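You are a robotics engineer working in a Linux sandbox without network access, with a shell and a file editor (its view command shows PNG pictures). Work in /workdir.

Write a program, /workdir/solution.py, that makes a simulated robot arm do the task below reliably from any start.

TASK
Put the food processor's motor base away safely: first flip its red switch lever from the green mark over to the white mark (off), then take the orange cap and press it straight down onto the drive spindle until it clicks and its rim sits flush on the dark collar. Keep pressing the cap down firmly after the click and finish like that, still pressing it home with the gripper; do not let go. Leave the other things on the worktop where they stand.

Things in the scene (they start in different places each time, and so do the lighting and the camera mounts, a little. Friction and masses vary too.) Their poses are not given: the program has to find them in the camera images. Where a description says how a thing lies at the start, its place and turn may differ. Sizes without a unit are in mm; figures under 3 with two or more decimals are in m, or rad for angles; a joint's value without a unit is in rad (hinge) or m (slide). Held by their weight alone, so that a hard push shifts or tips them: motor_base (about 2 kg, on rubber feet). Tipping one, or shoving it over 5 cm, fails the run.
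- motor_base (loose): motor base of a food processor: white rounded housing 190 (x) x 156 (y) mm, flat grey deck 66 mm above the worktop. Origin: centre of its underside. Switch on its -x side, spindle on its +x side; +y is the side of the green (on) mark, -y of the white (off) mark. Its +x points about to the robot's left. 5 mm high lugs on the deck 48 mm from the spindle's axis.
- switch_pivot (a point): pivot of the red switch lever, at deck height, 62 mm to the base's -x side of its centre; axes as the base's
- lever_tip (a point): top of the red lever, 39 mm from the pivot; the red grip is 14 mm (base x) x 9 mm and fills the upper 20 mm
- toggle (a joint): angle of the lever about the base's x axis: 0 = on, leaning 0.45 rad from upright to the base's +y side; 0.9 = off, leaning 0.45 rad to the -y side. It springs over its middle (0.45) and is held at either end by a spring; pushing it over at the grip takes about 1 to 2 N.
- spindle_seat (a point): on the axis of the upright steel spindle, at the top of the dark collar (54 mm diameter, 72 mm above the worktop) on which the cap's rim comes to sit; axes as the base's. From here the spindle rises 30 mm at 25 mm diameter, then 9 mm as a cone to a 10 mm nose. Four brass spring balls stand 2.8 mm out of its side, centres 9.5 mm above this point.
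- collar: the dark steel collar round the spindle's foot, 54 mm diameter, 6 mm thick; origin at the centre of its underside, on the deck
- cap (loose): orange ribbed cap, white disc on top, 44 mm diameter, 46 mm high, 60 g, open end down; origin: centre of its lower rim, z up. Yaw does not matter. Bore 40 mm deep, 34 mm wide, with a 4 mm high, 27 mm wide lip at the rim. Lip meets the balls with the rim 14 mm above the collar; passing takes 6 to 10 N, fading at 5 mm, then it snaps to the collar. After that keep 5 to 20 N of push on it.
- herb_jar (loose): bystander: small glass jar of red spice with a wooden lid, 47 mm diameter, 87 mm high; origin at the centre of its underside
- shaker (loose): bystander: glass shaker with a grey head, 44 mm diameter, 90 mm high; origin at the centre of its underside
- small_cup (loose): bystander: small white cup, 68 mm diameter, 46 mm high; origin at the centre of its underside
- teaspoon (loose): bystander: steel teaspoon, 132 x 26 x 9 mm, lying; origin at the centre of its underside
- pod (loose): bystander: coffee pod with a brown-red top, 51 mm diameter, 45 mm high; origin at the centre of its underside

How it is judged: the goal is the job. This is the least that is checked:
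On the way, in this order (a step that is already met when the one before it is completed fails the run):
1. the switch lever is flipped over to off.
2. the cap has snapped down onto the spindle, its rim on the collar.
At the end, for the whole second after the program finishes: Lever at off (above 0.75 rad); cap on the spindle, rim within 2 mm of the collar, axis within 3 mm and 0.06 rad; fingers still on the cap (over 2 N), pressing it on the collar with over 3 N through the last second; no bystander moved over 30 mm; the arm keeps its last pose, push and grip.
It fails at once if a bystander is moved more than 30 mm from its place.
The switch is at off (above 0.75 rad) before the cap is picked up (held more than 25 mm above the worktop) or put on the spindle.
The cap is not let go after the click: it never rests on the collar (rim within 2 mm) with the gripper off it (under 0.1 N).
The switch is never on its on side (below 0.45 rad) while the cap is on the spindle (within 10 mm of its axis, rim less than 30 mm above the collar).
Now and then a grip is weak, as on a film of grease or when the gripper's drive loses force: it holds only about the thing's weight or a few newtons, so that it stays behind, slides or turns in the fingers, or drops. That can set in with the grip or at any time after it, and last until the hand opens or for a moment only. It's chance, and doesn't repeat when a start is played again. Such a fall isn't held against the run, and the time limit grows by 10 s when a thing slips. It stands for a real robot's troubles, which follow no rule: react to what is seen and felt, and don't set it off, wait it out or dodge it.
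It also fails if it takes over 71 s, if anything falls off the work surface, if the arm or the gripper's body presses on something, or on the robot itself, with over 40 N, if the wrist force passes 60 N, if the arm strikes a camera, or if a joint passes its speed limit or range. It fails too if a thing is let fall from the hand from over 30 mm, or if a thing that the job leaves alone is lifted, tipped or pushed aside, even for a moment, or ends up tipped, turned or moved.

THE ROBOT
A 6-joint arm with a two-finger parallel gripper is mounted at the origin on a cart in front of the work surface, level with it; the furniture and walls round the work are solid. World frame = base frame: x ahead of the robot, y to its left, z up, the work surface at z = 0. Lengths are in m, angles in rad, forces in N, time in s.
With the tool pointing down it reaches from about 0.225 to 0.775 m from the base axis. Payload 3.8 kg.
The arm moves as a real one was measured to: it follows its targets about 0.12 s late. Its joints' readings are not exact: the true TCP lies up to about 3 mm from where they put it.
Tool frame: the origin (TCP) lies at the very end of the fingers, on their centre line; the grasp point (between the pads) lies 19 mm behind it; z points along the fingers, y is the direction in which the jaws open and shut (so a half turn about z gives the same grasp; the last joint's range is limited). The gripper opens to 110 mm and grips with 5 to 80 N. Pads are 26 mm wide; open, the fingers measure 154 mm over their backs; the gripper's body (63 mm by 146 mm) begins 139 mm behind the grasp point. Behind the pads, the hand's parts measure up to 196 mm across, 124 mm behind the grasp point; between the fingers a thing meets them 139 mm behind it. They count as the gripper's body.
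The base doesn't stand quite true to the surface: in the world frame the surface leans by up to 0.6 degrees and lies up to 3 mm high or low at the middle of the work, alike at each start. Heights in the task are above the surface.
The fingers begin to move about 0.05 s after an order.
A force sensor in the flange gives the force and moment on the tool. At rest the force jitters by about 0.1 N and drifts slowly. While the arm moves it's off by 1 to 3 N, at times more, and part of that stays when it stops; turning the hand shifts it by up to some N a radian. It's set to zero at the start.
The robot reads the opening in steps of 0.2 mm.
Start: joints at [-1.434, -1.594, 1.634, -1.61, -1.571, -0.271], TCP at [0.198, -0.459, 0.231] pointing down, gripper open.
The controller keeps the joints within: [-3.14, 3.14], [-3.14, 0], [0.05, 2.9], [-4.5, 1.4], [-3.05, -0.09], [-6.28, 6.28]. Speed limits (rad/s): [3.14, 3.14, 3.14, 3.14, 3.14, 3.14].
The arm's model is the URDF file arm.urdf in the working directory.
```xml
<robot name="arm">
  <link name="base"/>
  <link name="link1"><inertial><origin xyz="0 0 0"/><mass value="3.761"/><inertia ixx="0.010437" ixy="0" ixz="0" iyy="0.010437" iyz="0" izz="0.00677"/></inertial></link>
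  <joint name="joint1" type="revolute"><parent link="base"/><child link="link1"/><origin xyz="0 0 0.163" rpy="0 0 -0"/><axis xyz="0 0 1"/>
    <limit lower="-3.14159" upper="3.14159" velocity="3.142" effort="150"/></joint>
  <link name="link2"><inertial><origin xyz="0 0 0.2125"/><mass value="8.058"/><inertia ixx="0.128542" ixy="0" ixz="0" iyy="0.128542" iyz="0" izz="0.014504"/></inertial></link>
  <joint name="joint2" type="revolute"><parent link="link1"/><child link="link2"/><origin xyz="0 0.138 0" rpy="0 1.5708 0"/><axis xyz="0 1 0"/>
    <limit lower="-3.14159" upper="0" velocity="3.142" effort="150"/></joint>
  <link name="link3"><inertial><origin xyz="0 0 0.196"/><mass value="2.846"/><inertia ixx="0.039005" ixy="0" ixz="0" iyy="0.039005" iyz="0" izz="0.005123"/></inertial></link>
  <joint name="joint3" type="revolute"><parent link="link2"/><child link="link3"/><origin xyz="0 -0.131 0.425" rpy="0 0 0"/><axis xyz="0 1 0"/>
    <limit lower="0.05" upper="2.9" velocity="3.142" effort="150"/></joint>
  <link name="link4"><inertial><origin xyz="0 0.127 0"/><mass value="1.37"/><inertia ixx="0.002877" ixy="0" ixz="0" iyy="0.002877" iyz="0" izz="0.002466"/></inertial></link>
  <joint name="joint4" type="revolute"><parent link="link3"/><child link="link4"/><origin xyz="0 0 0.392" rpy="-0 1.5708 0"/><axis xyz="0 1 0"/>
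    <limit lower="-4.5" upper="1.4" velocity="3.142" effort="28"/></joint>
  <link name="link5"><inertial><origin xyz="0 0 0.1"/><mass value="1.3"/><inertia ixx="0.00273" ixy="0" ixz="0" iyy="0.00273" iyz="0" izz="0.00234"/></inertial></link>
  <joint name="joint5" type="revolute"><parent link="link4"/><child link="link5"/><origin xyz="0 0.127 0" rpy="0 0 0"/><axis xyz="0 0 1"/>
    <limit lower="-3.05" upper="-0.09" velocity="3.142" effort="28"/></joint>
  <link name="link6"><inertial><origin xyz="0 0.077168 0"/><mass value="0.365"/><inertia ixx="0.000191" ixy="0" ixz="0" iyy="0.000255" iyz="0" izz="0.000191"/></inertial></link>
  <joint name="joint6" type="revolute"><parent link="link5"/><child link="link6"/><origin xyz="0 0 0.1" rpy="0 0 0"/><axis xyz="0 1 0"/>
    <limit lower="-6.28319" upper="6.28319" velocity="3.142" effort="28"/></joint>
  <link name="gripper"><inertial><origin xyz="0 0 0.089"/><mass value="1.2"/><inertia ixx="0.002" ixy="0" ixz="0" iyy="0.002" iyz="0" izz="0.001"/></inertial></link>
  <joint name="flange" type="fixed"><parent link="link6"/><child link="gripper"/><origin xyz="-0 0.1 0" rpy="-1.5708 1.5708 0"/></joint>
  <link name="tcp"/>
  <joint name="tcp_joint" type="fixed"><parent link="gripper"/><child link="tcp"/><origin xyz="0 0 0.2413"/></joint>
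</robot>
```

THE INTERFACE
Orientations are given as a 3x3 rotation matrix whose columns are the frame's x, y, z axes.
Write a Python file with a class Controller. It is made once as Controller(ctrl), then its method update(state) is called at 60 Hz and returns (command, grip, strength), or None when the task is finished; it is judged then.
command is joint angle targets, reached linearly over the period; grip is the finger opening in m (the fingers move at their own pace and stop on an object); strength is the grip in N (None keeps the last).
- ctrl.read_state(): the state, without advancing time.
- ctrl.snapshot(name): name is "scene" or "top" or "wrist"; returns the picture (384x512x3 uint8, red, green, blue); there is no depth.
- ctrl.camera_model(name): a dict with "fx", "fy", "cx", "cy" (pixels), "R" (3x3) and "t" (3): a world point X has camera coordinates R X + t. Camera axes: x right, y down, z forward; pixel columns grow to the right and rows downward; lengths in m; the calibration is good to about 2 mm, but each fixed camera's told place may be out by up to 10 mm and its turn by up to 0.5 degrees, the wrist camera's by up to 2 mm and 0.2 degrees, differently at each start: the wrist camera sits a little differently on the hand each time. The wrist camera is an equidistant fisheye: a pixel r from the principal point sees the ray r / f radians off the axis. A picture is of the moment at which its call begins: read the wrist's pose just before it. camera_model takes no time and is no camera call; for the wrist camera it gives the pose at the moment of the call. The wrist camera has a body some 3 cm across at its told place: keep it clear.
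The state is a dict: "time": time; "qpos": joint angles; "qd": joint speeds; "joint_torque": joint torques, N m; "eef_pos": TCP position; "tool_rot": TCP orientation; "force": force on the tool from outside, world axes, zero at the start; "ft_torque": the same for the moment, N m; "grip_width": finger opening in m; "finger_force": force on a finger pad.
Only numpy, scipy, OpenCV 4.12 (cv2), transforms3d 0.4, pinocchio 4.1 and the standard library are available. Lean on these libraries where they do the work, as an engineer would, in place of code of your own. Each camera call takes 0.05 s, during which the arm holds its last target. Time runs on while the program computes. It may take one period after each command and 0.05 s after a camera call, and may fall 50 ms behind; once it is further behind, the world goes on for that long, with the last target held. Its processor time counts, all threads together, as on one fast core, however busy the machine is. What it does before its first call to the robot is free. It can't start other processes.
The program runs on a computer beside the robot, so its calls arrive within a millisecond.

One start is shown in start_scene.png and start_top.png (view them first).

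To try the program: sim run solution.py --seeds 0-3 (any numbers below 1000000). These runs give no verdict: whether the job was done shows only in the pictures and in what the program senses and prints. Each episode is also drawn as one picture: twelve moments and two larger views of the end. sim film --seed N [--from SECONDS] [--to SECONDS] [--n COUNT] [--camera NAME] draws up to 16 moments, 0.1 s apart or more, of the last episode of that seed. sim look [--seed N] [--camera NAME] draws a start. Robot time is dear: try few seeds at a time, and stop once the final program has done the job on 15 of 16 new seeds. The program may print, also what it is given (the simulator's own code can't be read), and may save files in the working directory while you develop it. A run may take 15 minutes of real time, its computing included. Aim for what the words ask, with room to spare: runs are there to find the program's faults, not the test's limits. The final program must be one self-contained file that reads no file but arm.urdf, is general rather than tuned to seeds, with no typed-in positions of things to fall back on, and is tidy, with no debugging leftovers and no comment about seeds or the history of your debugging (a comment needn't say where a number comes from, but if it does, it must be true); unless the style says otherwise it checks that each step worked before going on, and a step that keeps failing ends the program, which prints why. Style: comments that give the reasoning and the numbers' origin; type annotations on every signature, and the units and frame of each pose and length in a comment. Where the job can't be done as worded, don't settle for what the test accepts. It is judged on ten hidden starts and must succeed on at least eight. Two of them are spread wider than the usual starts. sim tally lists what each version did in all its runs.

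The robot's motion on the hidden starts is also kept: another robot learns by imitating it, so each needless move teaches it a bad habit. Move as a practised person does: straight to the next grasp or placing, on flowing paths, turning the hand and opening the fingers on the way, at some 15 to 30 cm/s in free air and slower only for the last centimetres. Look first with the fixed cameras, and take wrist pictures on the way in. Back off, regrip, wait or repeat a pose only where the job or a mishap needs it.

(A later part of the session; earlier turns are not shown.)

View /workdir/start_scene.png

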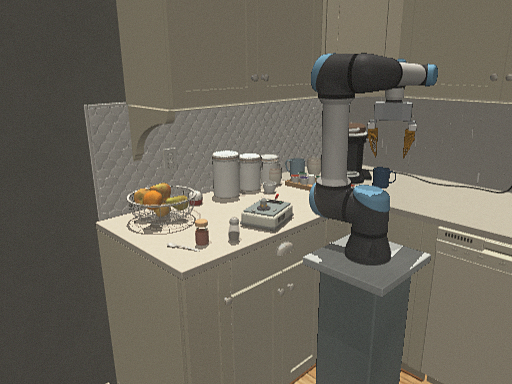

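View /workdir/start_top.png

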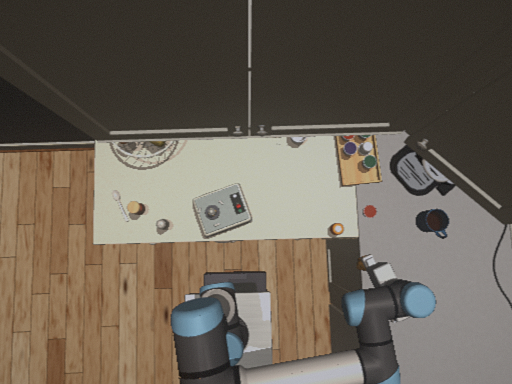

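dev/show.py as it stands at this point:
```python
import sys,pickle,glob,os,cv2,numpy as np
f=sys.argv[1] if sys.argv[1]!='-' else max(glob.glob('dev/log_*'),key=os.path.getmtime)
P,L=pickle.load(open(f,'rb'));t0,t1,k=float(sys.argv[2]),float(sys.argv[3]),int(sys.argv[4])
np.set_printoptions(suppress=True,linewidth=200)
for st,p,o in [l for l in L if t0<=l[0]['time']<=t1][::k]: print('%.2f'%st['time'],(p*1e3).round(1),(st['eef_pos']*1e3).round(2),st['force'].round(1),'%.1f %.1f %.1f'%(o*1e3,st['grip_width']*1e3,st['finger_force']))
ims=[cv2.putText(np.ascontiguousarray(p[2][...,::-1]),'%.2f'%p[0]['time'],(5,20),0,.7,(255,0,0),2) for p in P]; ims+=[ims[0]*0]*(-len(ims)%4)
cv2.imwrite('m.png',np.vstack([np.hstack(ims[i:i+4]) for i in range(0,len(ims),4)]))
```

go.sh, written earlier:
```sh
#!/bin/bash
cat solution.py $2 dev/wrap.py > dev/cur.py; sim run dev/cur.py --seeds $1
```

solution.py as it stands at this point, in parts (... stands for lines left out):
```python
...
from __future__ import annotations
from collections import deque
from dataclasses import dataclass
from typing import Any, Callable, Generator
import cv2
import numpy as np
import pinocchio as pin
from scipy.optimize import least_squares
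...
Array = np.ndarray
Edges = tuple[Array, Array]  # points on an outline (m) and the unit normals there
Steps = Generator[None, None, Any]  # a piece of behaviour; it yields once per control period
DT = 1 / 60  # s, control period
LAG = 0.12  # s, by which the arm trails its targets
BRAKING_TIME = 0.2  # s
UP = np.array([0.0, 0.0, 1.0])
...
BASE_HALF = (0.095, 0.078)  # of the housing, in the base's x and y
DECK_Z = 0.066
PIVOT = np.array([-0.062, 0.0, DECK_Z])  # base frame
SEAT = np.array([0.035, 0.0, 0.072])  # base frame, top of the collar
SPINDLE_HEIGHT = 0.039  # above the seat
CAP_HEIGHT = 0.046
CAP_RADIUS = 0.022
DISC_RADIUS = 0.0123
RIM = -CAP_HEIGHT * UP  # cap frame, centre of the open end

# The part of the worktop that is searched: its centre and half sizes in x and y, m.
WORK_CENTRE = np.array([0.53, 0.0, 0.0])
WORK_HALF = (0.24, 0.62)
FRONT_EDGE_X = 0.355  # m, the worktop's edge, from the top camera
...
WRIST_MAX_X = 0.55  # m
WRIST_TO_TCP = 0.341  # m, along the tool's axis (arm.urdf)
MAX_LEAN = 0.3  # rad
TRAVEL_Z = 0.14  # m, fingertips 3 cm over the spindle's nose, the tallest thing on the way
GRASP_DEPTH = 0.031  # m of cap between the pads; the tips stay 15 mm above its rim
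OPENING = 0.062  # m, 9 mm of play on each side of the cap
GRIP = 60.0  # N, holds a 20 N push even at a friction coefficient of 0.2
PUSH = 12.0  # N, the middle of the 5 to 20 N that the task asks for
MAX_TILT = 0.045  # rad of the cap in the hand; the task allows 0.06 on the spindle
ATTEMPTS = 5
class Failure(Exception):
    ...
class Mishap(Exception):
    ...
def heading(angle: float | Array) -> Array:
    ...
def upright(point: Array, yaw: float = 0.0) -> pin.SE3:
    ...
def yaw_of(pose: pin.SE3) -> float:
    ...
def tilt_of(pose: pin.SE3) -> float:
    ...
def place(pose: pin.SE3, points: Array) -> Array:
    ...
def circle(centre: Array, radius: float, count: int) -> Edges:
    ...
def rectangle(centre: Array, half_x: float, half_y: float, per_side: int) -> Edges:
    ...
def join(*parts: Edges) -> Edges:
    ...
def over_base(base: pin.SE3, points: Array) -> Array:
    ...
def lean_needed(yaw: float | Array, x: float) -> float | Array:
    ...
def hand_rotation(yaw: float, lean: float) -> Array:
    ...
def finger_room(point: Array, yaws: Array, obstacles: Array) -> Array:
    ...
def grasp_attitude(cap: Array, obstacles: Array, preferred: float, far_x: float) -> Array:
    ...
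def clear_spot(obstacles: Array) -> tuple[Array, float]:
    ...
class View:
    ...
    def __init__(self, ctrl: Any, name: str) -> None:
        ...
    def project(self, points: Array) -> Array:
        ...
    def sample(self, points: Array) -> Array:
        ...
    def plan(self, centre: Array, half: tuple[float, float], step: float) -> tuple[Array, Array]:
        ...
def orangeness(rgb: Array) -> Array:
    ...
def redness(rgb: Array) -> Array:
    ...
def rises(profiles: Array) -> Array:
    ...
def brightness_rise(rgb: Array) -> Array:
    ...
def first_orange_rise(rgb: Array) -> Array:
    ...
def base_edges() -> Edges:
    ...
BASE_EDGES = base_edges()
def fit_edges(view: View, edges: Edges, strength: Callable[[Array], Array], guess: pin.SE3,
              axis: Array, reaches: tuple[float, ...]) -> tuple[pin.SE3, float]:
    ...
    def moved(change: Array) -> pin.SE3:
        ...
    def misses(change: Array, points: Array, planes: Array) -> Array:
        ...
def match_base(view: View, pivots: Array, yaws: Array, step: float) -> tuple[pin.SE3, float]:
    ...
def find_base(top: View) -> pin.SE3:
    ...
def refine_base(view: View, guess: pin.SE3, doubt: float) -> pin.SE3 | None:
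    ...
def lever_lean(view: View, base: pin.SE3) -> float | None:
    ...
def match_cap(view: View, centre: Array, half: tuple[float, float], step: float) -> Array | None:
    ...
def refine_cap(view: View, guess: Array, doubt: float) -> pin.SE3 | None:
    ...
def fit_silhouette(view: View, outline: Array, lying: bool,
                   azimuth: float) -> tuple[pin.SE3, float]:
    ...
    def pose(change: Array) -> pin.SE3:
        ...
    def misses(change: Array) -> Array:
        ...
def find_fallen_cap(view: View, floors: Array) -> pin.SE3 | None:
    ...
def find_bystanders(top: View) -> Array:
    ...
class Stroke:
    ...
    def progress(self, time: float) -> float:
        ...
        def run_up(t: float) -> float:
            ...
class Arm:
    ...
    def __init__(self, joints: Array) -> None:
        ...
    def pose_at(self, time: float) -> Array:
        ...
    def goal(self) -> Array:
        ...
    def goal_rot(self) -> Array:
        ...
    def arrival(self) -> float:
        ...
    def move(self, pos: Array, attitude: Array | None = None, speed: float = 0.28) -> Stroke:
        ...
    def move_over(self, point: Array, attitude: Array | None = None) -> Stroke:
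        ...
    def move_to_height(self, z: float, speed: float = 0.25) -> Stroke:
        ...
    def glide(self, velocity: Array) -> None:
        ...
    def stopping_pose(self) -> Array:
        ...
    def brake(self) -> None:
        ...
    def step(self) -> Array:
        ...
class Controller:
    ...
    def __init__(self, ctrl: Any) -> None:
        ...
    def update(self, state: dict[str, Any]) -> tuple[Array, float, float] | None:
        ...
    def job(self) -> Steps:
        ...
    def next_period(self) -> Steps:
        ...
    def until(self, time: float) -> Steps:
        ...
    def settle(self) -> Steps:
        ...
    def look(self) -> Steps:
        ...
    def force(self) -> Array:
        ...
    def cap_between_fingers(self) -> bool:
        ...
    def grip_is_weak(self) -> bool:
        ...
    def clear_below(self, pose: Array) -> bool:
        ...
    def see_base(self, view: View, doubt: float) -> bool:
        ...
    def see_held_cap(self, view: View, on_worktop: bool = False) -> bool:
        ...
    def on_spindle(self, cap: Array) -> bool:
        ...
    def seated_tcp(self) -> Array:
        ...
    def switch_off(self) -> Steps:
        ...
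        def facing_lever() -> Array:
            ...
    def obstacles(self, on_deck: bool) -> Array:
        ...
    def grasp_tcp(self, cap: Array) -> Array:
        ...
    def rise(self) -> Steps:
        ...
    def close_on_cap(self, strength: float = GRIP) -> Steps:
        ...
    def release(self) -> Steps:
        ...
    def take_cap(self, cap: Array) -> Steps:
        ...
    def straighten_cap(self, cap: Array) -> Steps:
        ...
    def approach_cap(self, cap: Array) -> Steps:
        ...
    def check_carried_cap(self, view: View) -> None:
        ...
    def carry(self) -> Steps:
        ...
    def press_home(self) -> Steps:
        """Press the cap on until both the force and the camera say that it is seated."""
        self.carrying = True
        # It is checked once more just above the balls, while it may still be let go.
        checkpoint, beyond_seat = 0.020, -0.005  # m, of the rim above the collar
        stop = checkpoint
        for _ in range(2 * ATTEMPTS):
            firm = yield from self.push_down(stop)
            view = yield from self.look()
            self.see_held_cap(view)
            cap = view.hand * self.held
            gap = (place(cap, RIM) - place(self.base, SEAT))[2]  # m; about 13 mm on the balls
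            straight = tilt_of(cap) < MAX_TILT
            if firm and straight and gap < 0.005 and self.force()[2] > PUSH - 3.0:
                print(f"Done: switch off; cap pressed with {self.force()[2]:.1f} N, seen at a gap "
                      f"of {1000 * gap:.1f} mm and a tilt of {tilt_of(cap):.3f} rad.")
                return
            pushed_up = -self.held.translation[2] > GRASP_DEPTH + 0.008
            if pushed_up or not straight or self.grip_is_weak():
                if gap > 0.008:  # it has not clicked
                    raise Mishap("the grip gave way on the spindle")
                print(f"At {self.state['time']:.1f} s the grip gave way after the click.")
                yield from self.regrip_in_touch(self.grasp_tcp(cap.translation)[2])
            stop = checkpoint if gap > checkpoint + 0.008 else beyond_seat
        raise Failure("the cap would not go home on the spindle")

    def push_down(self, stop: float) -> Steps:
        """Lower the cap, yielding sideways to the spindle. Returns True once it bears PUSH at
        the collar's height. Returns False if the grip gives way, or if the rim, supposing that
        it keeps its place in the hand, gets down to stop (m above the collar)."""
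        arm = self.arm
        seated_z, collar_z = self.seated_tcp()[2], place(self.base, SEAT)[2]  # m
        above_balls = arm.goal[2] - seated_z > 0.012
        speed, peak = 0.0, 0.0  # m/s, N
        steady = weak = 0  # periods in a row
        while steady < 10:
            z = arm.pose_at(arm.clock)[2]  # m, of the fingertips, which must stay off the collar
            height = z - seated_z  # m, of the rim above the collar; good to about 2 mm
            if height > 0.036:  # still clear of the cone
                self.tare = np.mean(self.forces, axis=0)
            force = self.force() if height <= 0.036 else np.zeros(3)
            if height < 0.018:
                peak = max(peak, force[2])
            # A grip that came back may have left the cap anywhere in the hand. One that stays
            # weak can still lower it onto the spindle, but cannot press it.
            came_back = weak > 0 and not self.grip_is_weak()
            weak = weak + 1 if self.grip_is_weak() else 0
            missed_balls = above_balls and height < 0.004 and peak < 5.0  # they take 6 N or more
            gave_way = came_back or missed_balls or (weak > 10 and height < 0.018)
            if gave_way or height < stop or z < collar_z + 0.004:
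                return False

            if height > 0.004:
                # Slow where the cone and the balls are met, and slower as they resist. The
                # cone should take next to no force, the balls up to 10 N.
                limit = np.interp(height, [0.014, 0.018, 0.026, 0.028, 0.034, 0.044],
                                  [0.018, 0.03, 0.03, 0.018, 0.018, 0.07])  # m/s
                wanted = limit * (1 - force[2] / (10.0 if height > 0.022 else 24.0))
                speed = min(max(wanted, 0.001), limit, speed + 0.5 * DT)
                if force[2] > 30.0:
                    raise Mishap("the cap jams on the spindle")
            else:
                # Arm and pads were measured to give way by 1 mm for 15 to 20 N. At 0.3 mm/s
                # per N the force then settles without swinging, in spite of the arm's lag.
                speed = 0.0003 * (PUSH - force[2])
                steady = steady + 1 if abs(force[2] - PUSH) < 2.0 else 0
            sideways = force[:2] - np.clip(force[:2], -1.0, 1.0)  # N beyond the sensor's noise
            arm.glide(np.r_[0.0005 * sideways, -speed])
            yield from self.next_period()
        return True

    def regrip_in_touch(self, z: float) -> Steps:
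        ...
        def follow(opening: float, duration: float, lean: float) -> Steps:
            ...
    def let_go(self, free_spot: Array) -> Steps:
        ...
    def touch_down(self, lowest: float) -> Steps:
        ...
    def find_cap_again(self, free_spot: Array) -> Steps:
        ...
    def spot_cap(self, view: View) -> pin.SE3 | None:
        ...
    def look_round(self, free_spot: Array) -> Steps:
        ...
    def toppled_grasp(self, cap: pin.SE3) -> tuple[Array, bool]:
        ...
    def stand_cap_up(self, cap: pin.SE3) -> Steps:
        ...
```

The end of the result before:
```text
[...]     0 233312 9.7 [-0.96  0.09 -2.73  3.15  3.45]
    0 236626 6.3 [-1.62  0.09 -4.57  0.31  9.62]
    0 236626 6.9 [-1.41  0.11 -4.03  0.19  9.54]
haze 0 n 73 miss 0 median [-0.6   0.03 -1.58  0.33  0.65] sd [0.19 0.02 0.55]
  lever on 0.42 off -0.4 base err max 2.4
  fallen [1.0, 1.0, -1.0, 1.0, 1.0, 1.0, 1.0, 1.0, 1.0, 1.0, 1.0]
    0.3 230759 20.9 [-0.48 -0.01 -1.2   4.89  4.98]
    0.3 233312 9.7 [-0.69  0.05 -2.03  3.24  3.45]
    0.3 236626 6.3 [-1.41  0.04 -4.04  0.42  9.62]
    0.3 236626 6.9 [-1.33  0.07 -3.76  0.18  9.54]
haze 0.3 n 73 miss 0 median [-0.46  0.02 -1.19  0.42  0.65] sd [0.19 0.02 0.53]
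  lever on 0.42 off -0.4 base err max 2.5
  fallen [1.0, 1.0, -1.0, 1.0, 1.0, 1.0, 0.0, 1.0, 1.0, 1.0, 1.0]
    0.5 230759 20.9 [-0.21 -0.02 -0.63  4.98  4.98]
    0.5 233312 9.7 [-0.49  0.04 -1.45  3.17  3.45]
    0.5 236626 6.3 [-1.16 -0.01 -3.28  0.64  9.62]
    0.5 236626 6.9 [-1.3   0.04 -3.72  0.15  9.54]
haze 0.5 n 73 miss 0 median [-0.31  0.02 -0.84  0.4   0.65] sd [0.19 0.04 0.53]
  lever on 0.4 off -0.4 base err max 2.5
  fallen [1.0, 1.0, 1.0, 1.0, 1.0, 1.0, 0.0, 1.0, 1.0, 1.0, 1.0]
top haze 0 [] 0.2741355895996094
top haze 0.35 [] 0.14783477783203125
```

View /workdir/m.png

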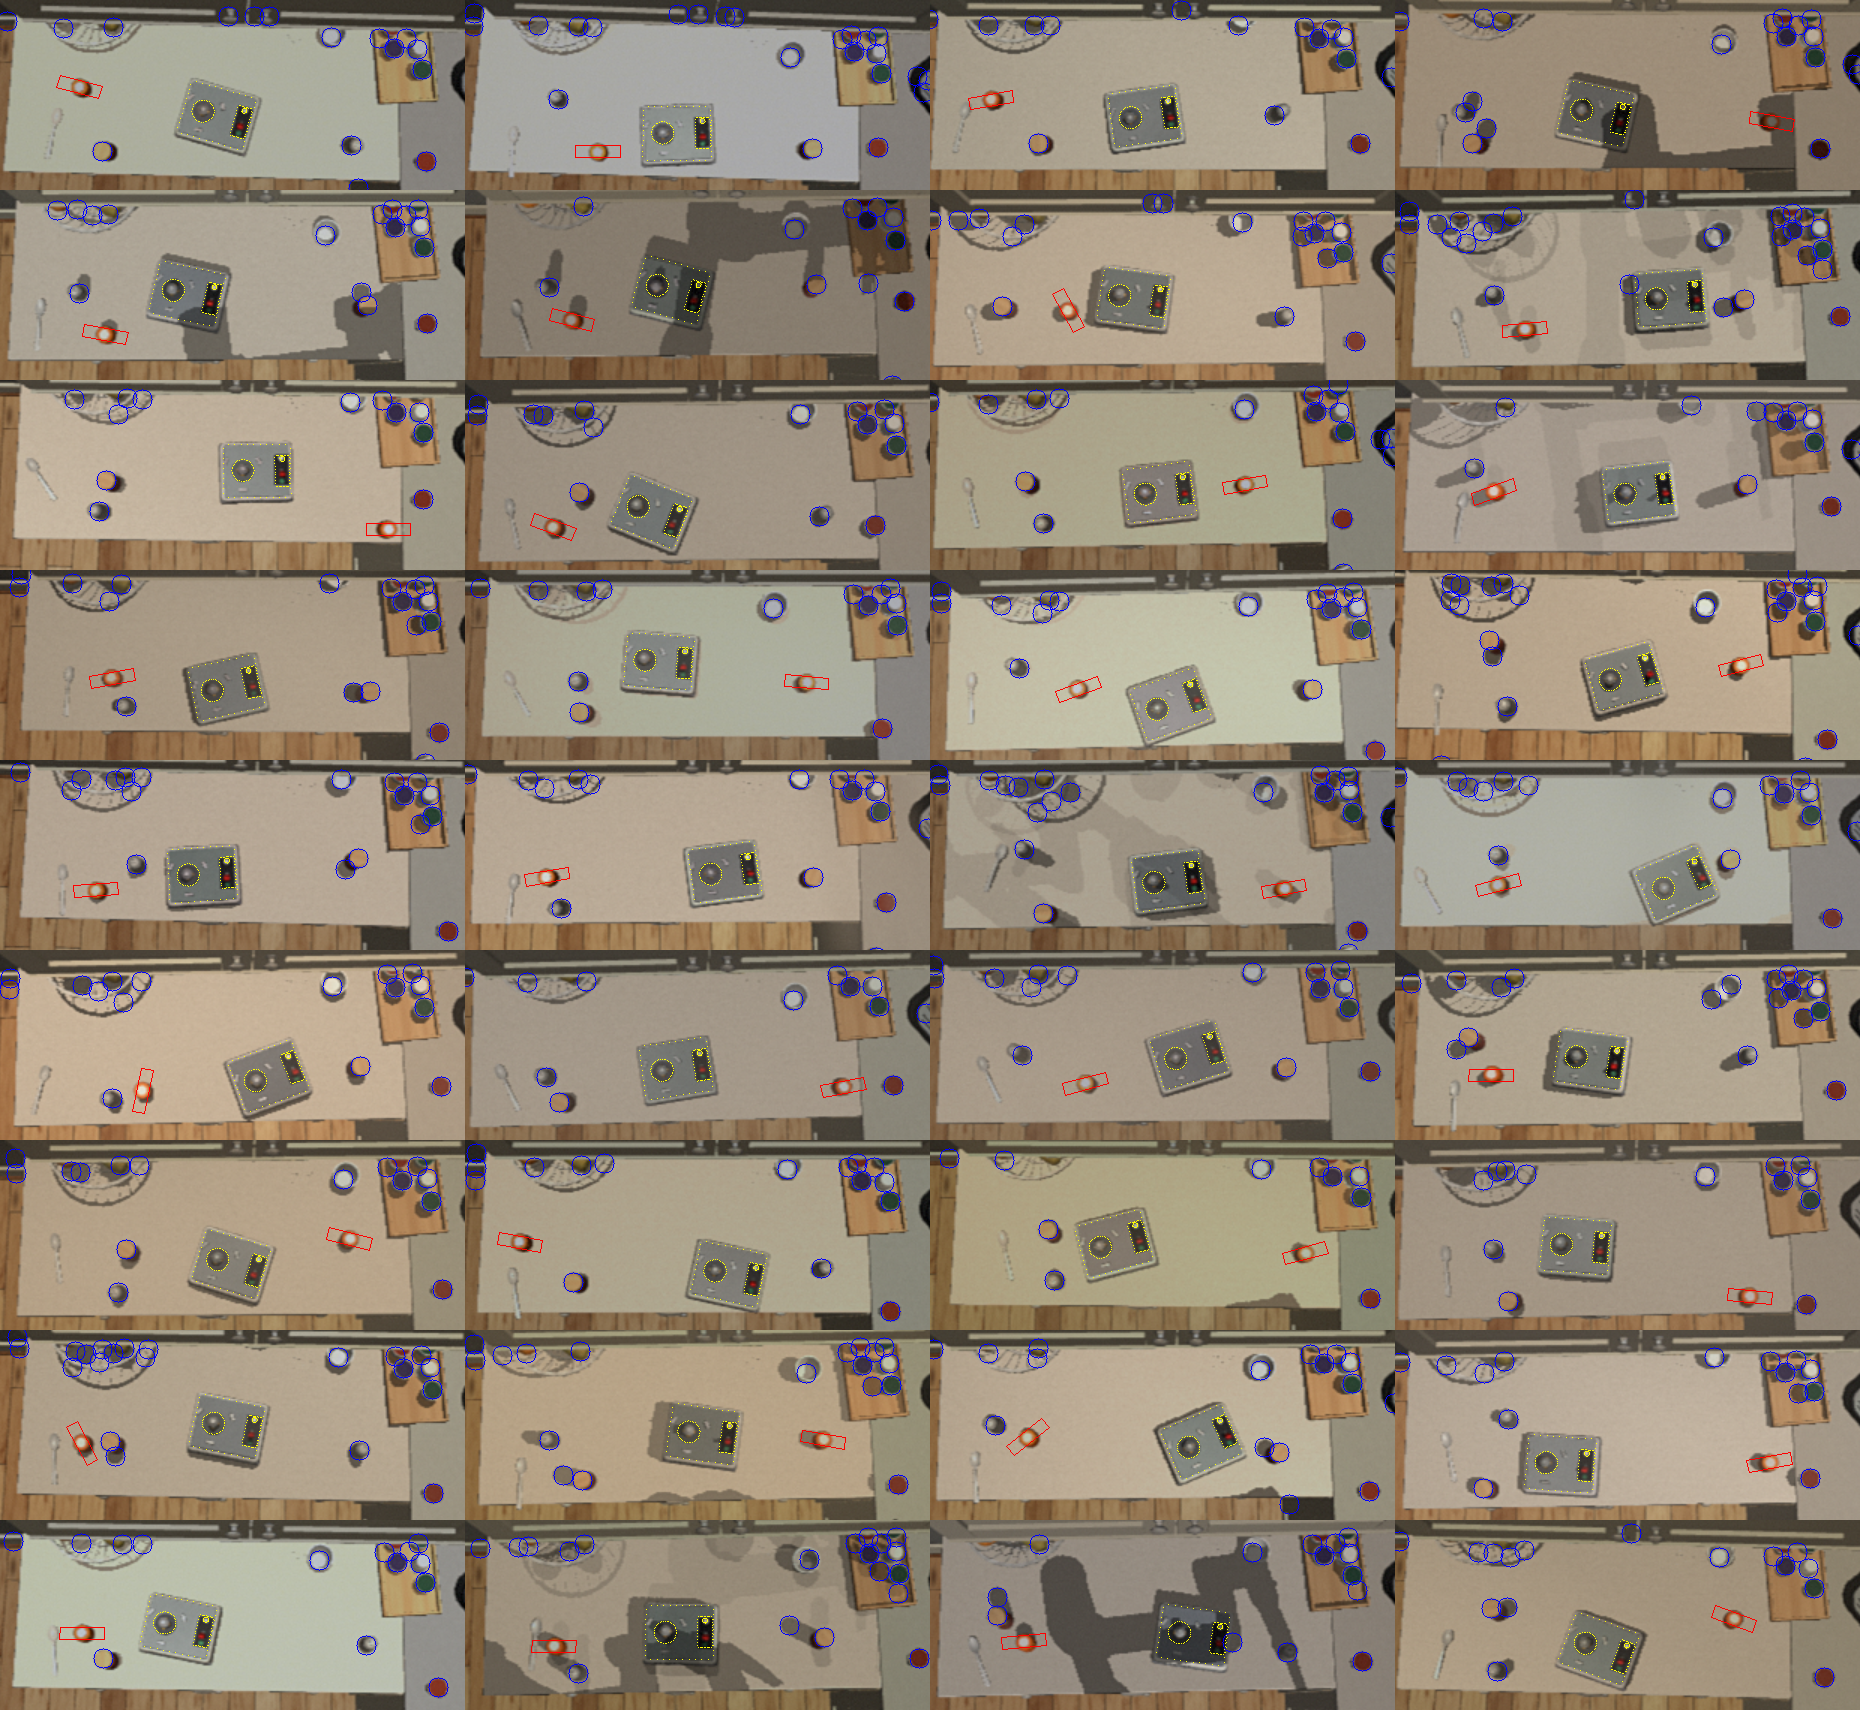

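```bash
cd /workdir; python3 - <<'E'
s=open('solution.py').read()
def rep(a,b):
    global s
    assert s.count(a)==1,a
    s=s.replace(a,b)
rep("DISC_RADIUS = 0.0123","DISC_RADIUS = 0.0124")
rep('''        above_balls = arm.goal[2] - seated_z > 0.012
''','''        clicked = arm.goal[2] - seated_z < 0.006  # where the balls have stopped resisting
''')
rep("good to about 2 mm","good to about 3 mm")
rep('''                peak = max(peak, force[2])
''','''                peak = max(peak, force[2])
                # The click is a surer sign than the height that the collar is near.
                clicked = clicked or (peak > 5.0 and force[2] < peak - 4.0)
''')
rep("missed_balls = above_balls and height < 0.004 and peak < 5.0  # they take 6 N or more","missed_balls = not clicked and height < 0.004 and peak < 5.0  # they take 6 N or more")
rep('''            if height > 0.004:
''','''            if not clicked and height > 0.0:
''')
rep('''[0.014, 0.018, 0.026, 0.028, 0.034, 0.044],
                                  [0.018, 0.03, 0.03, 0.018, 0.018, 0.07])''','''[0.002, 0.007, 0.014, 0.018, 0.026, 0.028, 0.034, 0.044],
                                  [0.008, 0.018, 0.018, 0.03, 0.03, 0.018, 0.018, 0.07])''')
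rep('''        stop = checkpoint
''','''        stop = checkpoint
        top_in_hand = self.held.translation[2]  # m, tool frame
''')
rep("pushed_up = -self.held.translation[2] > GRASP_DEPTH + 0.008","pushed_up = self.held.translation[2] < top_in_hand - 0.005")
rep('''                yield from self.regrip_in_touch(self.grasp_tcp(cap.translation)[2])
''','''                yield from self.regrip_in_touch(self.grasp_tcp(cap.translation)[2])
                top_in_hand = self.held.translation[2]
''')
open('solution.py','w').write(s)
E
awk 'length>100{print FNR": "length}' solution.py; dev/go.sh 106; python3 dev/show.py - 10.3 99 5 | cut -c1-90; dev/go.sh 221 | tail -12; dev/go.sh 233 | tail -12
```

```text
seed 106: ran (14.94 s, 0.19 s of it while the program computed)
  peaks (forces smoothed over 0.04 s; joint_speed as a share of its limit): {'wrist_N': 11.29, 'joint_speed': 0.22}
  printed:
      base [498.7 -81.7   1.5] yaw 89.7 sup 0.84
      base [499.1 -83.1   2.4] yaw 89.4 sup 0.93
      lever -0.425
      guess [607.1 328.9  48.4] att [180.    9.6] room [82.]
      cap [602.6 331.7  45.5] tilt 0.1 sup 1.00 tool [ -7.3 102.9  96.4] rim [ -1.1 103.  142. ]
      cap [603.4 329.8  44.3] tilt 0.3 sup 1.00 tool [14.3 -1.5 69.3] rim [ 21.7  -1.5 114.7]
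      cap [603.3 330.3  46.3] tilt 0.7 sup 1.00 tool [ -2.2   0.5 -32.7] rim [ 5.   0.6 12.7]
      cap [603.2 330.3  98.6] tilt 0.4 sup 1.00 tool [ -1.9   0.5 -32.3] rim [ 5.4  0.6 13.1]
      cap [533.4  75.1 174.3] tilt 0.3 sup 1.00 tool [ -2.    0.5 -32.3] rim [ 5.4  0.6 13. ]
      base [502.4 -84.5   2.8] yaw 89.3 sup 0.70
      cap [505.9 -37.9 175.3] tilt 0.8 sup 1.00 tool [ -2.2   0.5 -32.9] rim [ 4.9  0.6 12.5]
      base [500.8 -83.6   5. ] yaw 89.3 sup 0.56
      push False T 1.1 err(tool) [ -3.8  -0.1 -22.9] F [-0.2 -0.5  0.1] maxFz 0.7 maxFxy 1.4
      cap [500.6 -48.8 146. ] tilt 0.8 sup 1.00 tool [ -2.3   0.5 -33.2] rim [ 4.7  0.6 12.2]
      push True T 3.7 err(tool) [ 0.7 -0.9  3.5] F [-1.8  1.  11.5] maxFz 11.6 maxFxy 6.5
      cap [500.3 -49.5 119.1] tilt 1.0 sup 1.00 tool [ -2.2   0.6 -33. ] rim [ 4.8  0.7 12.5]
    Done: switch off; cap pressed with 11.6 N, seen at a gap of -3.8 mm and a tilt of 0.017 rad.
    LOG dev/log_240701.pkl t 13.59
seed 106 drawn, picture: /workdir/pics/film_26_106.png
1 run
10.31 [503.9 -49.2 101.1] [503.81 -49.29 103.46] [-3.9 -3.2 -0.6] 30.0 41.4 60.0
10.39 [503.9 -49.2  99.6] [503.84 -49.31 101.94] [-4.  -3.9 -0.2] 30.0 41.4 60.0
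10.47 [503.9 -49.2  98.2] [503.83 -49.31 100.43] [-4.1 -3.5  0.6] 30.0 41.4 60.0
10.56 [503.9 -49.3  96.9] [504.   -49.5   99.21] [-5.1 -4.2  4.3] 30.0 41.4 60.0
10.64 [503.9 -49.3  95.8] [504.03 -49.58  97.97] [-6.9 -4.1  7.7] 30.0 41.4 60.0
10.72 [503.7 -49.3  95. ] [503.97 -49.77  96.92] [-8.7 -4.9  9.8] 30.0 41.4 60.0
10.81 [503.5 -49.4  94.3] [503.69 -49.8   95.87] [-9.2 -5.   7.5] 30.0 41.4 60.0
10.89 [503.4 -49.5  93.9] [503.43 -49.82  94.89] [-7.  -5.8  2.9] 30.0 41.4 60.0
10.97 [503.3 -49.5  93.7] [503.32 -49.82  94.28] [-6.2 -5.6  0.7] 30.0 41.4 60.0
11.06 [503.2 -49.6  93.4] [503.21 -49.88  93.86] [-5.5 -5.8  0.1] 30.0 41.4 60.0
11.14 [503.2 -49.7  93.2] [503.16 -49.93  93.62] [-5.1 -5.   1.8] 30.0 41.4 60.0
11.22 [503.2 -49.7  92.9] [503.13 -49.94  93.35] [-5.  -4.6  1.5] 30.0 41.4 60.0
11.31 [503.1 -49.7  92.7] [503.19 -49.97  93.23] [-4.8 -4.3  1.3] 30.0 41.4 60.0
11.39 [503.1 -49.8  92.4] [503.08 -49.96  92.86] [-3.  -4.3 -1.6] 30.0 41.4 60.0
11.47 [503.1 -49.8  92.1] [503.05 -49.98  92.53] [-3.4 -4.5 -0.9] 30.0 41.4 60.0
11.56 [503.1 -49.9  91.8] [503.05 -49.96  92.26] [-3.4 -4.  -0.9] 30.0 41.4 60.0
11.64 [503.1 -49.9  91.5] [503.04 -49.97  91.88] [-3.  -3.7 -2.6] 30.0 41.4 60.0
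11.72 [503.1 -49.9  91.2] [503.02 -50.01  91.57] [-3.  -3.9 -2.6] 30.0 41.4 60.0
11.81 [503.1 -49.9  90.8] [503.   -49.96  91.23] [-2.6 -4.2 -2.2] 30.0 41.4 60.0
11.89 [503.1 -49.9  90.5] [502.99 -50.    90.85] [-2.9 -3.7 -2.4] 30.0 41.4 60.0
11.97 [503.1 -49.9  90.1] [503.02 -50.    90.54] [-2.7 -3.6 -2.6] 30.0 41.4 60.0
12.06 [503.1 -49.9  89.8] [502.97 -49.97  90.13] [-3.2 -3.4 -2.8] 30.0 41.4 60.0
12.14 [503.1 -49.9  89.4] [502.95 -49.91  89.77] [-2.7 -3.2 -2.6] 30.0 41.4 60.0
12.22 [503.1 -49.9  89.1] [502.93 -49.88  89.38] [-3.1 -3.1 -2.9] 30.0 41.4 60.0
12.31 [503.1 -49.9  88.7] [502.92 -49.9   89.02] [-3.1 -3.2 -3.2] 30.0 41.4 60.0
12.39 [503.1 -49.9  88.4] [502.94 -49.91  88.68] [-3.1 -3.2 -2.5] 30.0 41.4 60.0
12.47 [503.1 -49.9  88. ] [503.02 -49.91  88.4 ] [-3.2 -3.1 -1.7] 30.0 41.4 60.0
12.56 [503.1 -49.9  87.7] [503.06 -49.88  88.13] [-3.2 -2.7 -0.9] 30.0 41.4 60.0
12.64 [503.1 -49.9  87.4] [503.06 -49.91  87.8 ] [-3.4 -2.7 -0.7] 30.0 41.4 60.0
12.72 [503.1 -49.9  87.1] [503.1  -49.92  87.51] [-3.1 -2.5 -0.5] 30.0 41.4 60.0
12.81 [503.1 -49.9  86.8] [503.1  -49.91  87.21] [-3.4 -2.2 -0.8] 30.0 41.4 60.0
12.89 [503.1 -49.9  86.5] [503.12 -49.9   86.96] [-3.3 -2.  -0.6] 30.0 41.4 60.0
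12.97 [503.1 -49.9  86.2] [503.07 -49.87  86.59] [-3.3 -2.2 -0.5] 30.0 41.4 60.0
13.06 [503.1 -49.9  85.9] [503.19 -49.92  86.44] [-3.7 -2.2  2.6] 30.0 41.4 60.0
13.14 [503.1 -49.9  85.7] [503.37 -49.99  86.4 ] [-4.3 -1.8  5.4] 30.0 41.4 60.0
13.22 [503.1 -49.9  85.6] [503.48 -50.04  86.33] [-4.5 -1.8  7.3] 30.0 41.4 60.0
13.31 [503.1 -49.9  85.5] [503.6  -50.03  86.31] [-4.5 -1.8  8.3] 30.0 41.4 60.0
13.39 [503.1 -49.9  85.4] [503.63 -50.06  86.26] [-5.  -1.6  9.6] 30.0 41.4 60.0
13.47 [503.1 -49.9  85.4] [503.67 -50.11  86.28] [-5.2 -1.3  9.8] 30.0 41.4 60.0
13.56 [503.1 -49.9  85.4] [503.68 -50.1   86.25] [-5.4 -1.4 10.8] 30.0 41.4 60.0
      cap [ 456.4 -117.7  173. ] tilt 0.8 sup 1.00 tool [  0.    1.1 -33.7] rim [-0.6  1.1 12.3]
      base [475.  -22.6   0.6] yaw 98.8 sup 0.87
      cap [468.    0.8 172.8] tilt 0.7 sup 1.00 tool [ -0.1   1.  -33.9] rim [-0.7  1.  12.1]
      base [477.1 -23.3   2. ] yaw 98.9 sup 0.69
      push False T 1.1 err(tool) [  0.    0.  -23.2] F [ 0.2 -0.4 -0.3] maxFz 1.2 maxFxy 1.6
      cap [471.2  11.2 142.9] tilt 0.9 sup 1.00 tool [ -0.2   1.  -34.2] rim [-1.   1.1 11.8]
      push True T 3.2 err(tool) [0.1 0.1 1.1] F [-2.6  0.4 11.3] maxFz 11.4 maxFxy 5.7
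      cap [470.7  11.1 118.7] tilt 0.9 sup 1.00 tool [ -0.1   1.  -34. ] rim [-0.8  1.1 12. ]
    Done: switch off; cap pressed with 11.3 N, seen at a gap of -1.2 mm and a tilt of 0.017 rad.
    LOG dev/log_241077.pkl t 12.97
seed 221 drawn, picture: /workdir/pics/film_27_221.png
1 run
      cap [478.  166.7 171.4] tilt 0.1 sup 1.00 tool [  0.5   0.8 -30.8] rim [ 0.5  0.8 15.2]
      base [493.    3.3   1.7] yaw 88.4 sup 0.74
      cap [493.2  48.9 174.2] tilt 0.7 sup 1.00 tool [  0.3   0.8 -31.4] rim [-0.3  0.8 14.6]
      base [491.1   1.7   0.5] yaw 88.1 sup 0.69
      push False T 1.1 err(tool) [  0.2   0.  -23.1] F [-1.2 -0.7  0.3] maxFz 2.3 maxFxy 2.2
      cap [491.4  36.7 141. ] tilt 0.7 sup 1.00 tool [  0.3   0.8 -31.3] rim [-0.3  0.8 14.7]
      push True T 3.4 err(tool) [ 0.9 -0.1  0.9] F [-2.6  0.5 11.3] maxFz 11.4 maxFxy 7.3
      cap [490.7  36.6 117.9] tilt 0.9 sup 1.00 tool [  0.3   0.9 -31.7] rim [-0.4  0.9 14.3]
    Done: switch off; cap pressed with 11.3 N, seen at a gap of -0.6 mm and a tilt of 0.015 rad.
    LOG dev/log_241416.pkl t 12.91
seed 233 drawn, picture: /workdir/pics/film_28_233.png
1 run
```

```bash
cd /workdir; python3 - <<'E'
s=open('solution.py').read()
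def rep(a,b):
    global s
    assert s.count(a)==1,a
    s=s.replace(a,b)
rep('''        speed, peak = 0.0, 0.0  # m/s, N
''','''        speed, peak, peak_z = 0.0, 0.0, 0.0  # m/s; N, the balls' resistance; m, TCP height then
''')
rep('''            if height < 0.018:
                peak = max(peak, force[2])
                # The click is a surer sign than the height that the collar is near.
                clicked = clicked or (peak > 5.0 and force[2] < peak - 4.0)
''','''            if height < 0.018 and force[2] > peak:
                peak, peak_z = force[2], self.state["eef_pos"][2]
            # The click is a surer sign than the height that the collar is near: that was found
            # 8.5 to 10.5 mm below the peak.
            clicked = clicked or (peak > 5.0 and force[2] < peak - 4.0 and z < peak_z - 0.006)
''')
open('solution.py','w').write(s)
E
awk 'length>100{print FNR": "length}' solution.py; sed -n '/def press_home/,/def regrip_in_touch/p' solution.py; sim run solution.py --seeds 300-304 | grep -v drawn
```

```text
    def press_home(self) -> Steps:
        """Press the cap on until both the force and the camera say that it is seated."""
        self.carrying = True
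        # It is checked once more just above the balls, while it may still be let go.
        checkpoint, beyond_seat = 0.020, -0.005  # m, of the rim above the collar
        stop = checkpoint
        top_in_hand = self.held.translation[2]  # m, tool frame
        for _ in range(2 * ATTEMPTS):
            firm = yield from self.push_down(stop)
            view = yield from self.look()
            self.see_held_cap(view)
            cap = view.hand * self.held
            gap = (place(cap, RIM) - place(self.base, SEAT))[2]  # m; about 13 mm on the balls
            straight = tilt_of(cap) < MAX_TILT
            if firm and straight and gap < 0.005 and self.force()[2] > PUSH - 3.0:
                print(f"Done: switch off; cap pressed with {self.force()[2]:.1f} N, seen at a gap "
                      f"of {1000 * gap:.1f} mm and a tilt of {tilt_of(cap):.3f} rad.")
                return
            pushed_up = self.held.translation[2] < top_in_hand - 0.005
            if pushed_up or not straight or self.grip_is_weak():
                if gap > 0.008:  # it has not clicked
                    raise Mishap("the grip gave way on the spindle")
                print(f"At {self.state['time']:.1f} s the grip gave way after the click.")
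                yield from self.regrip_in_touch(self.grasp_tcp(cap.translation)[2])
                top_in_hand = self.held.translation[2]
            stop = checkpoint if gap > checkpoint + 0.008 else beyond_seat
        raise Failure("the cap would not go home on the spindle")

    def push_down(self, stop: float) -> Steps:
        """Lower the cap, yielding sideways to the spindle. Returns True once it bears PUSH at
        the collar's height. Returns False if the grip gives way, or if the rim, supposing that
        it keeps its place in the hand, gets down to stop (m above the collar)."""
        arm = self.arm
        seated_z, collar_z = self.seated_tcp()[2], place(self.base, SEAT)[2]  # m
        clicked = arm.goal[2] - seated_z < 0.006  # where the balls have stopped resisting
        speed, peak, peak_z = 0.0, 0.0, 0.0  # m/s; N, the balls' resistance; m, TCP height then
        steady = weak = 0  # periods in a row
        while steady < 10:
            z = arm.pose_at(arm.clock)[2]  # m, of the fingertips, which must stay off the collar
            height = z - seated_z  # m, of the rim above the collar; good to about 3 mm
            if height > 0.036:  # still clear of the cone
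                self.tare = np.mean(self.forces, axis=0)
            force = self.force() if height <= 0.036 else np.zeros(3)
            if height < 0.018 and force[2] > peak:
                peak, peak_z = force[2], self.state["eef_pos"][2]
            # The click is a surer sign than the height that the collar is near: that was found
            # 8.5 to 10.5 mm below the peak.
            clicked = clicked or (peak > 5.0 and force[2] < peak - 4.0 and z < peak_z - 0.006)
            # A grip that came back may have left the cap anywhere in the hand. One that stays
            # weak can still lower it onto the spindle, but cannot press it.
            came_back = weak > 0 and not self.grip_is_weak()
            weak = weak + 1 if self.grip_is_weak() else 0
            missed_balls = not clicked and height < 0.004 and peak < 5.0  # they take 6 N or more
            gave_way = came_back or missed_balls or (weak > 10 and height < 0.018)
            if gave_way or height < stop or z < collar_z + 0.004:
                return False

            if not clicked and height > 0.0:
                # Slow where the cone and the balls are met, and slower as they resist. The
                # cone should take next to no force, the balls up to 10 N.
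                limit = np.interp(height, [0.002, 0.007, 0.014, 0.018, 0.026, 0.028, 0.034, 0.044],
                                  [0.008, 0.018, 0.018, 0.03, 0.03, 0.018, 0.018, 0.07])  # m/s
                wanted = limit * (1 - force[2] / (10.0 if height > 0.022 else 24.0))
                speed = min(max(wanted, 0.001), limit, speed + 0.5 * DT)
                if force[2] > 30.0:
                    raise Mishap("the cap jams on the spindle")
            else:
                # Arm and pads were measured to give way by 1 mm for 15 to 20 N. At 0.3 mm/s
                # per N the force then settles without swinging, in spite of the arm's lag.
                speed = 0.0003 * (PUSH - force[2])
                steady = steady + 1 if abs(force[2] - PUSH) < 2.0 else 0
            sideways = force[:2] - np.clip(force[:2], -1.0, 1.0)  # N beyond the sensor's noise
            arm.glide(np.r_[0.0005 * sideways, -speed])
            yield from self.next_period()
        return True

    def regrip_in_touch(self, z: float) -> Steps:
seed 300: ran (12.92 s, 0.18 s of it while the program computed)
  peaks (forces smoothed over 0.04 s; joint_speed as a share of its limit): {'wrist_N': 12.26, 'joint_speed': 0.27}
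  printed:
    Done: switch off; cap pressed with 11.2 N, seen at a gap of -1.9 mm and a tilt of 0.017 rad.
seed 301: ran (15.31 s, 0.21 s of it while the program computed)
  peaks (forces smoothed over 0.04 s; joint_speed as a share of its limit): {'wrist_N': 10.87, 'joint_speed': 0.49}
  printed:
    At 6.5 s the grip went weak.
    Done: switch off; cap pressed with 11.2 N, seen at a gap of -0.6 mm and a tilt of 0.018 rad.
seed 302: ran (16.34 s, 0.17 s of it while the program computed)
  peaks (forces smoothed over 0.04 s; joint_speed as a share of its limit): {'wrist_N': 10.65, 'joint_speed': 0.26}
  printed:
    At 6.3 s the grip went weak.
    Done: switch off; cap pressed with 11.4 N, seen at a gap of -0.8 mm and a tilt of 0.015 rad.
seed 303: ran (13.1 s, 0.22 s of it while the program computed)
  peaks (forces smoothed over 0.04 s; joint_speed as a share of its limit): {'wrist_N': 11.16, 'joint_speed': 0.23}
  printed:
    Done: switch off; cap pressed with 10.8 N, seen at a gap of 0.1 mm and a tilt of 0.019 rad.
seed 304: ran (13.67 s, 0.22 s of it while the program computed)
  peaks (forces smoothed over 0.04 s; joint_speed as a share of its limit): {'wrist_N': 11.07, 'joint_speed': 0.25}
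  printed:
    Done: switch off; cap pressed with 11.5 N, seen at a gap of -0.2 mm and a tilt of 0.014 rad.
5 run
```

```bash
cd /workdir; python3 - <<'E'
s=open('solution.py').read()
def rep(a,b):
    global s
    assert s.count(a)==1,a
    s=s.replace(a,b)
rep('''        checkpoint, beyond_seat = 0.020, -0.005  # m, of the rim above the collar
        stop = checkpoint
''','''        stop = checkpoint = 0.020  # m, of the rim above the collar
''')
rep('''            stop = checkpoint if gap > checkpoint + 0.008 else beyond_seat
''','''            # The collar may lie lower than it looks, so each push may go 6 mm beyond the last.
            stop = checkpoint if gap > checkpoint + 0.008 else min(gap, 0.0) - 0.006
''')
open('solution.py','w').write(s)
E
cat > dev/i3.py <<'E'

# ---- dev: weak grip near the balls, and the cap left leaning on them ----
_Plain = Controller
class Controller(_Plain):
    todo=True; weak=False; tilt=True
    def release(s):
        if s.tilt and s.state['eef_pos'][2]>0.08:
            s.tilt=False; s.carrying=False
            s.arm.move(s.arm.goal-0.004*UP+0.005*s.arm.goal_rot[:,0],speed=0.02); yield from s.settle()
        yield from super().release()
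    def update(s, st):
        r=super().update(st)
        if r is None: return r
        if s.weak and r[1]>0.047: s.weak=False
        if s.todo and st['finger_force']>50:
            h=st['eef_pos']-s.seated_tcp()
            if np.hypot(*h[:2])<0.01 and h[2]<0.021: s.todo=False; s.weak=True; print('INJECT')
        return (r[0],max(r[1],0.0436),r[2]) if s.weak else r
E
dev/go.sh 8 dev/i3.py | tail -22
```

```text
      cap [459.1 104.9 132.3] tilt 2.5 sup 1.00 tool [  4.3   1.4 -31.1] rim [ 2.3  1.4 14.8]
      cap [460.4 105.2 131.5] tilt 1.1 sup 1.00 tool [  4.2   1.3 -30.2] rim [ 3.3  1.4 15.7]
      cap [460.3 105.2 131.3] tilt 1.4 sup 1.00 tool [  4.3   1.3 -30.1] rim [ 3.2  1.4 15.9]
      push False T 0.0 err(tool) [ -0.2   1.3 -11.1] F [-3.4 -2.4  2.2] maxFz 2.5 maxFxy 4.5
      cap [460.4 105.2 131.5] tilt 1.3 sup 1.00 tool [  4.3   1.3 -30.3] rim [ 3.2  1.4 15.7]
      push False T 0.6 err(tool) [-0.2  1.  -5.7] F [ 0.8 -1.7  2.7] maxFz 10.4 maxFxy 6.9
      cap [460.9 105.1 128.9] tilt 0.6 sup 1.00 tool [  3.6   1.4 -33.5] rim [ 4.1  1.4 12.5]
    At 12.9 s the grip gave way on the spindle.
      cap [439.6  49.3  -6.2] tilt 11.1 sup 0.25 tool [ 38.5 -47.2 100.1] rim [ 30.3 -43.9 145.2]
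      cap [462.6 105.9 131.5] tilt 2.3 sup 1.00 tool [  1.6   1.5 -37.6] rim [3.4 1.4 8.4]
      lever -0.425
      cap [462.8 106.1 132.1] tilt 2.4 sup 1.00 tool [ -1.7   1.5 -31.6] rim [ 0.2  1.5 14.3]
      cap [461.4 105.7 132.1] tilt 1.2 sup 1.00 tool [ -1.4   1.5 -31.6] rim [-0.5  1.5 14.4]
      cap [461.5 105.6 132.2] tilt 1.6 sup 1.00 tool [ -1.5   1.5 -31.7] rim [-0.2  1.4 14.3]
      push False T 0.0 err(tool) [  0.9   1.3 -12.1] F [1.7 0.3 0.1] maxFz 0.2 maxFxy 1.7
      cap [461.6 105.6 132.3] tilt 1.7 sup 1.00 tool [ -1.5   1.5 -31.7] rim [-0.1  1.5 14.3]
      push True T 2.1 err(tool) [0.8 1.1 0.8] F [-2.3 -0.5 10.9] maxFz 11.0 maxFxy 2.5
      cap [461.4 105.4 119.2] tilt 0.8 sup 1.00 tool [ -1.2   1.5 -31.5] rim [-0.4  1.4 14.5]
    Done: switch off; cap pressed with 10.9 N, seen at a gap of -1.0 mm and a tilt of 0.015 rad.
    LOG dev/log_243198.pkl t 16.81
seed 8 drawn, picture: /workdir/pics/film_34_8.png
1 run
```

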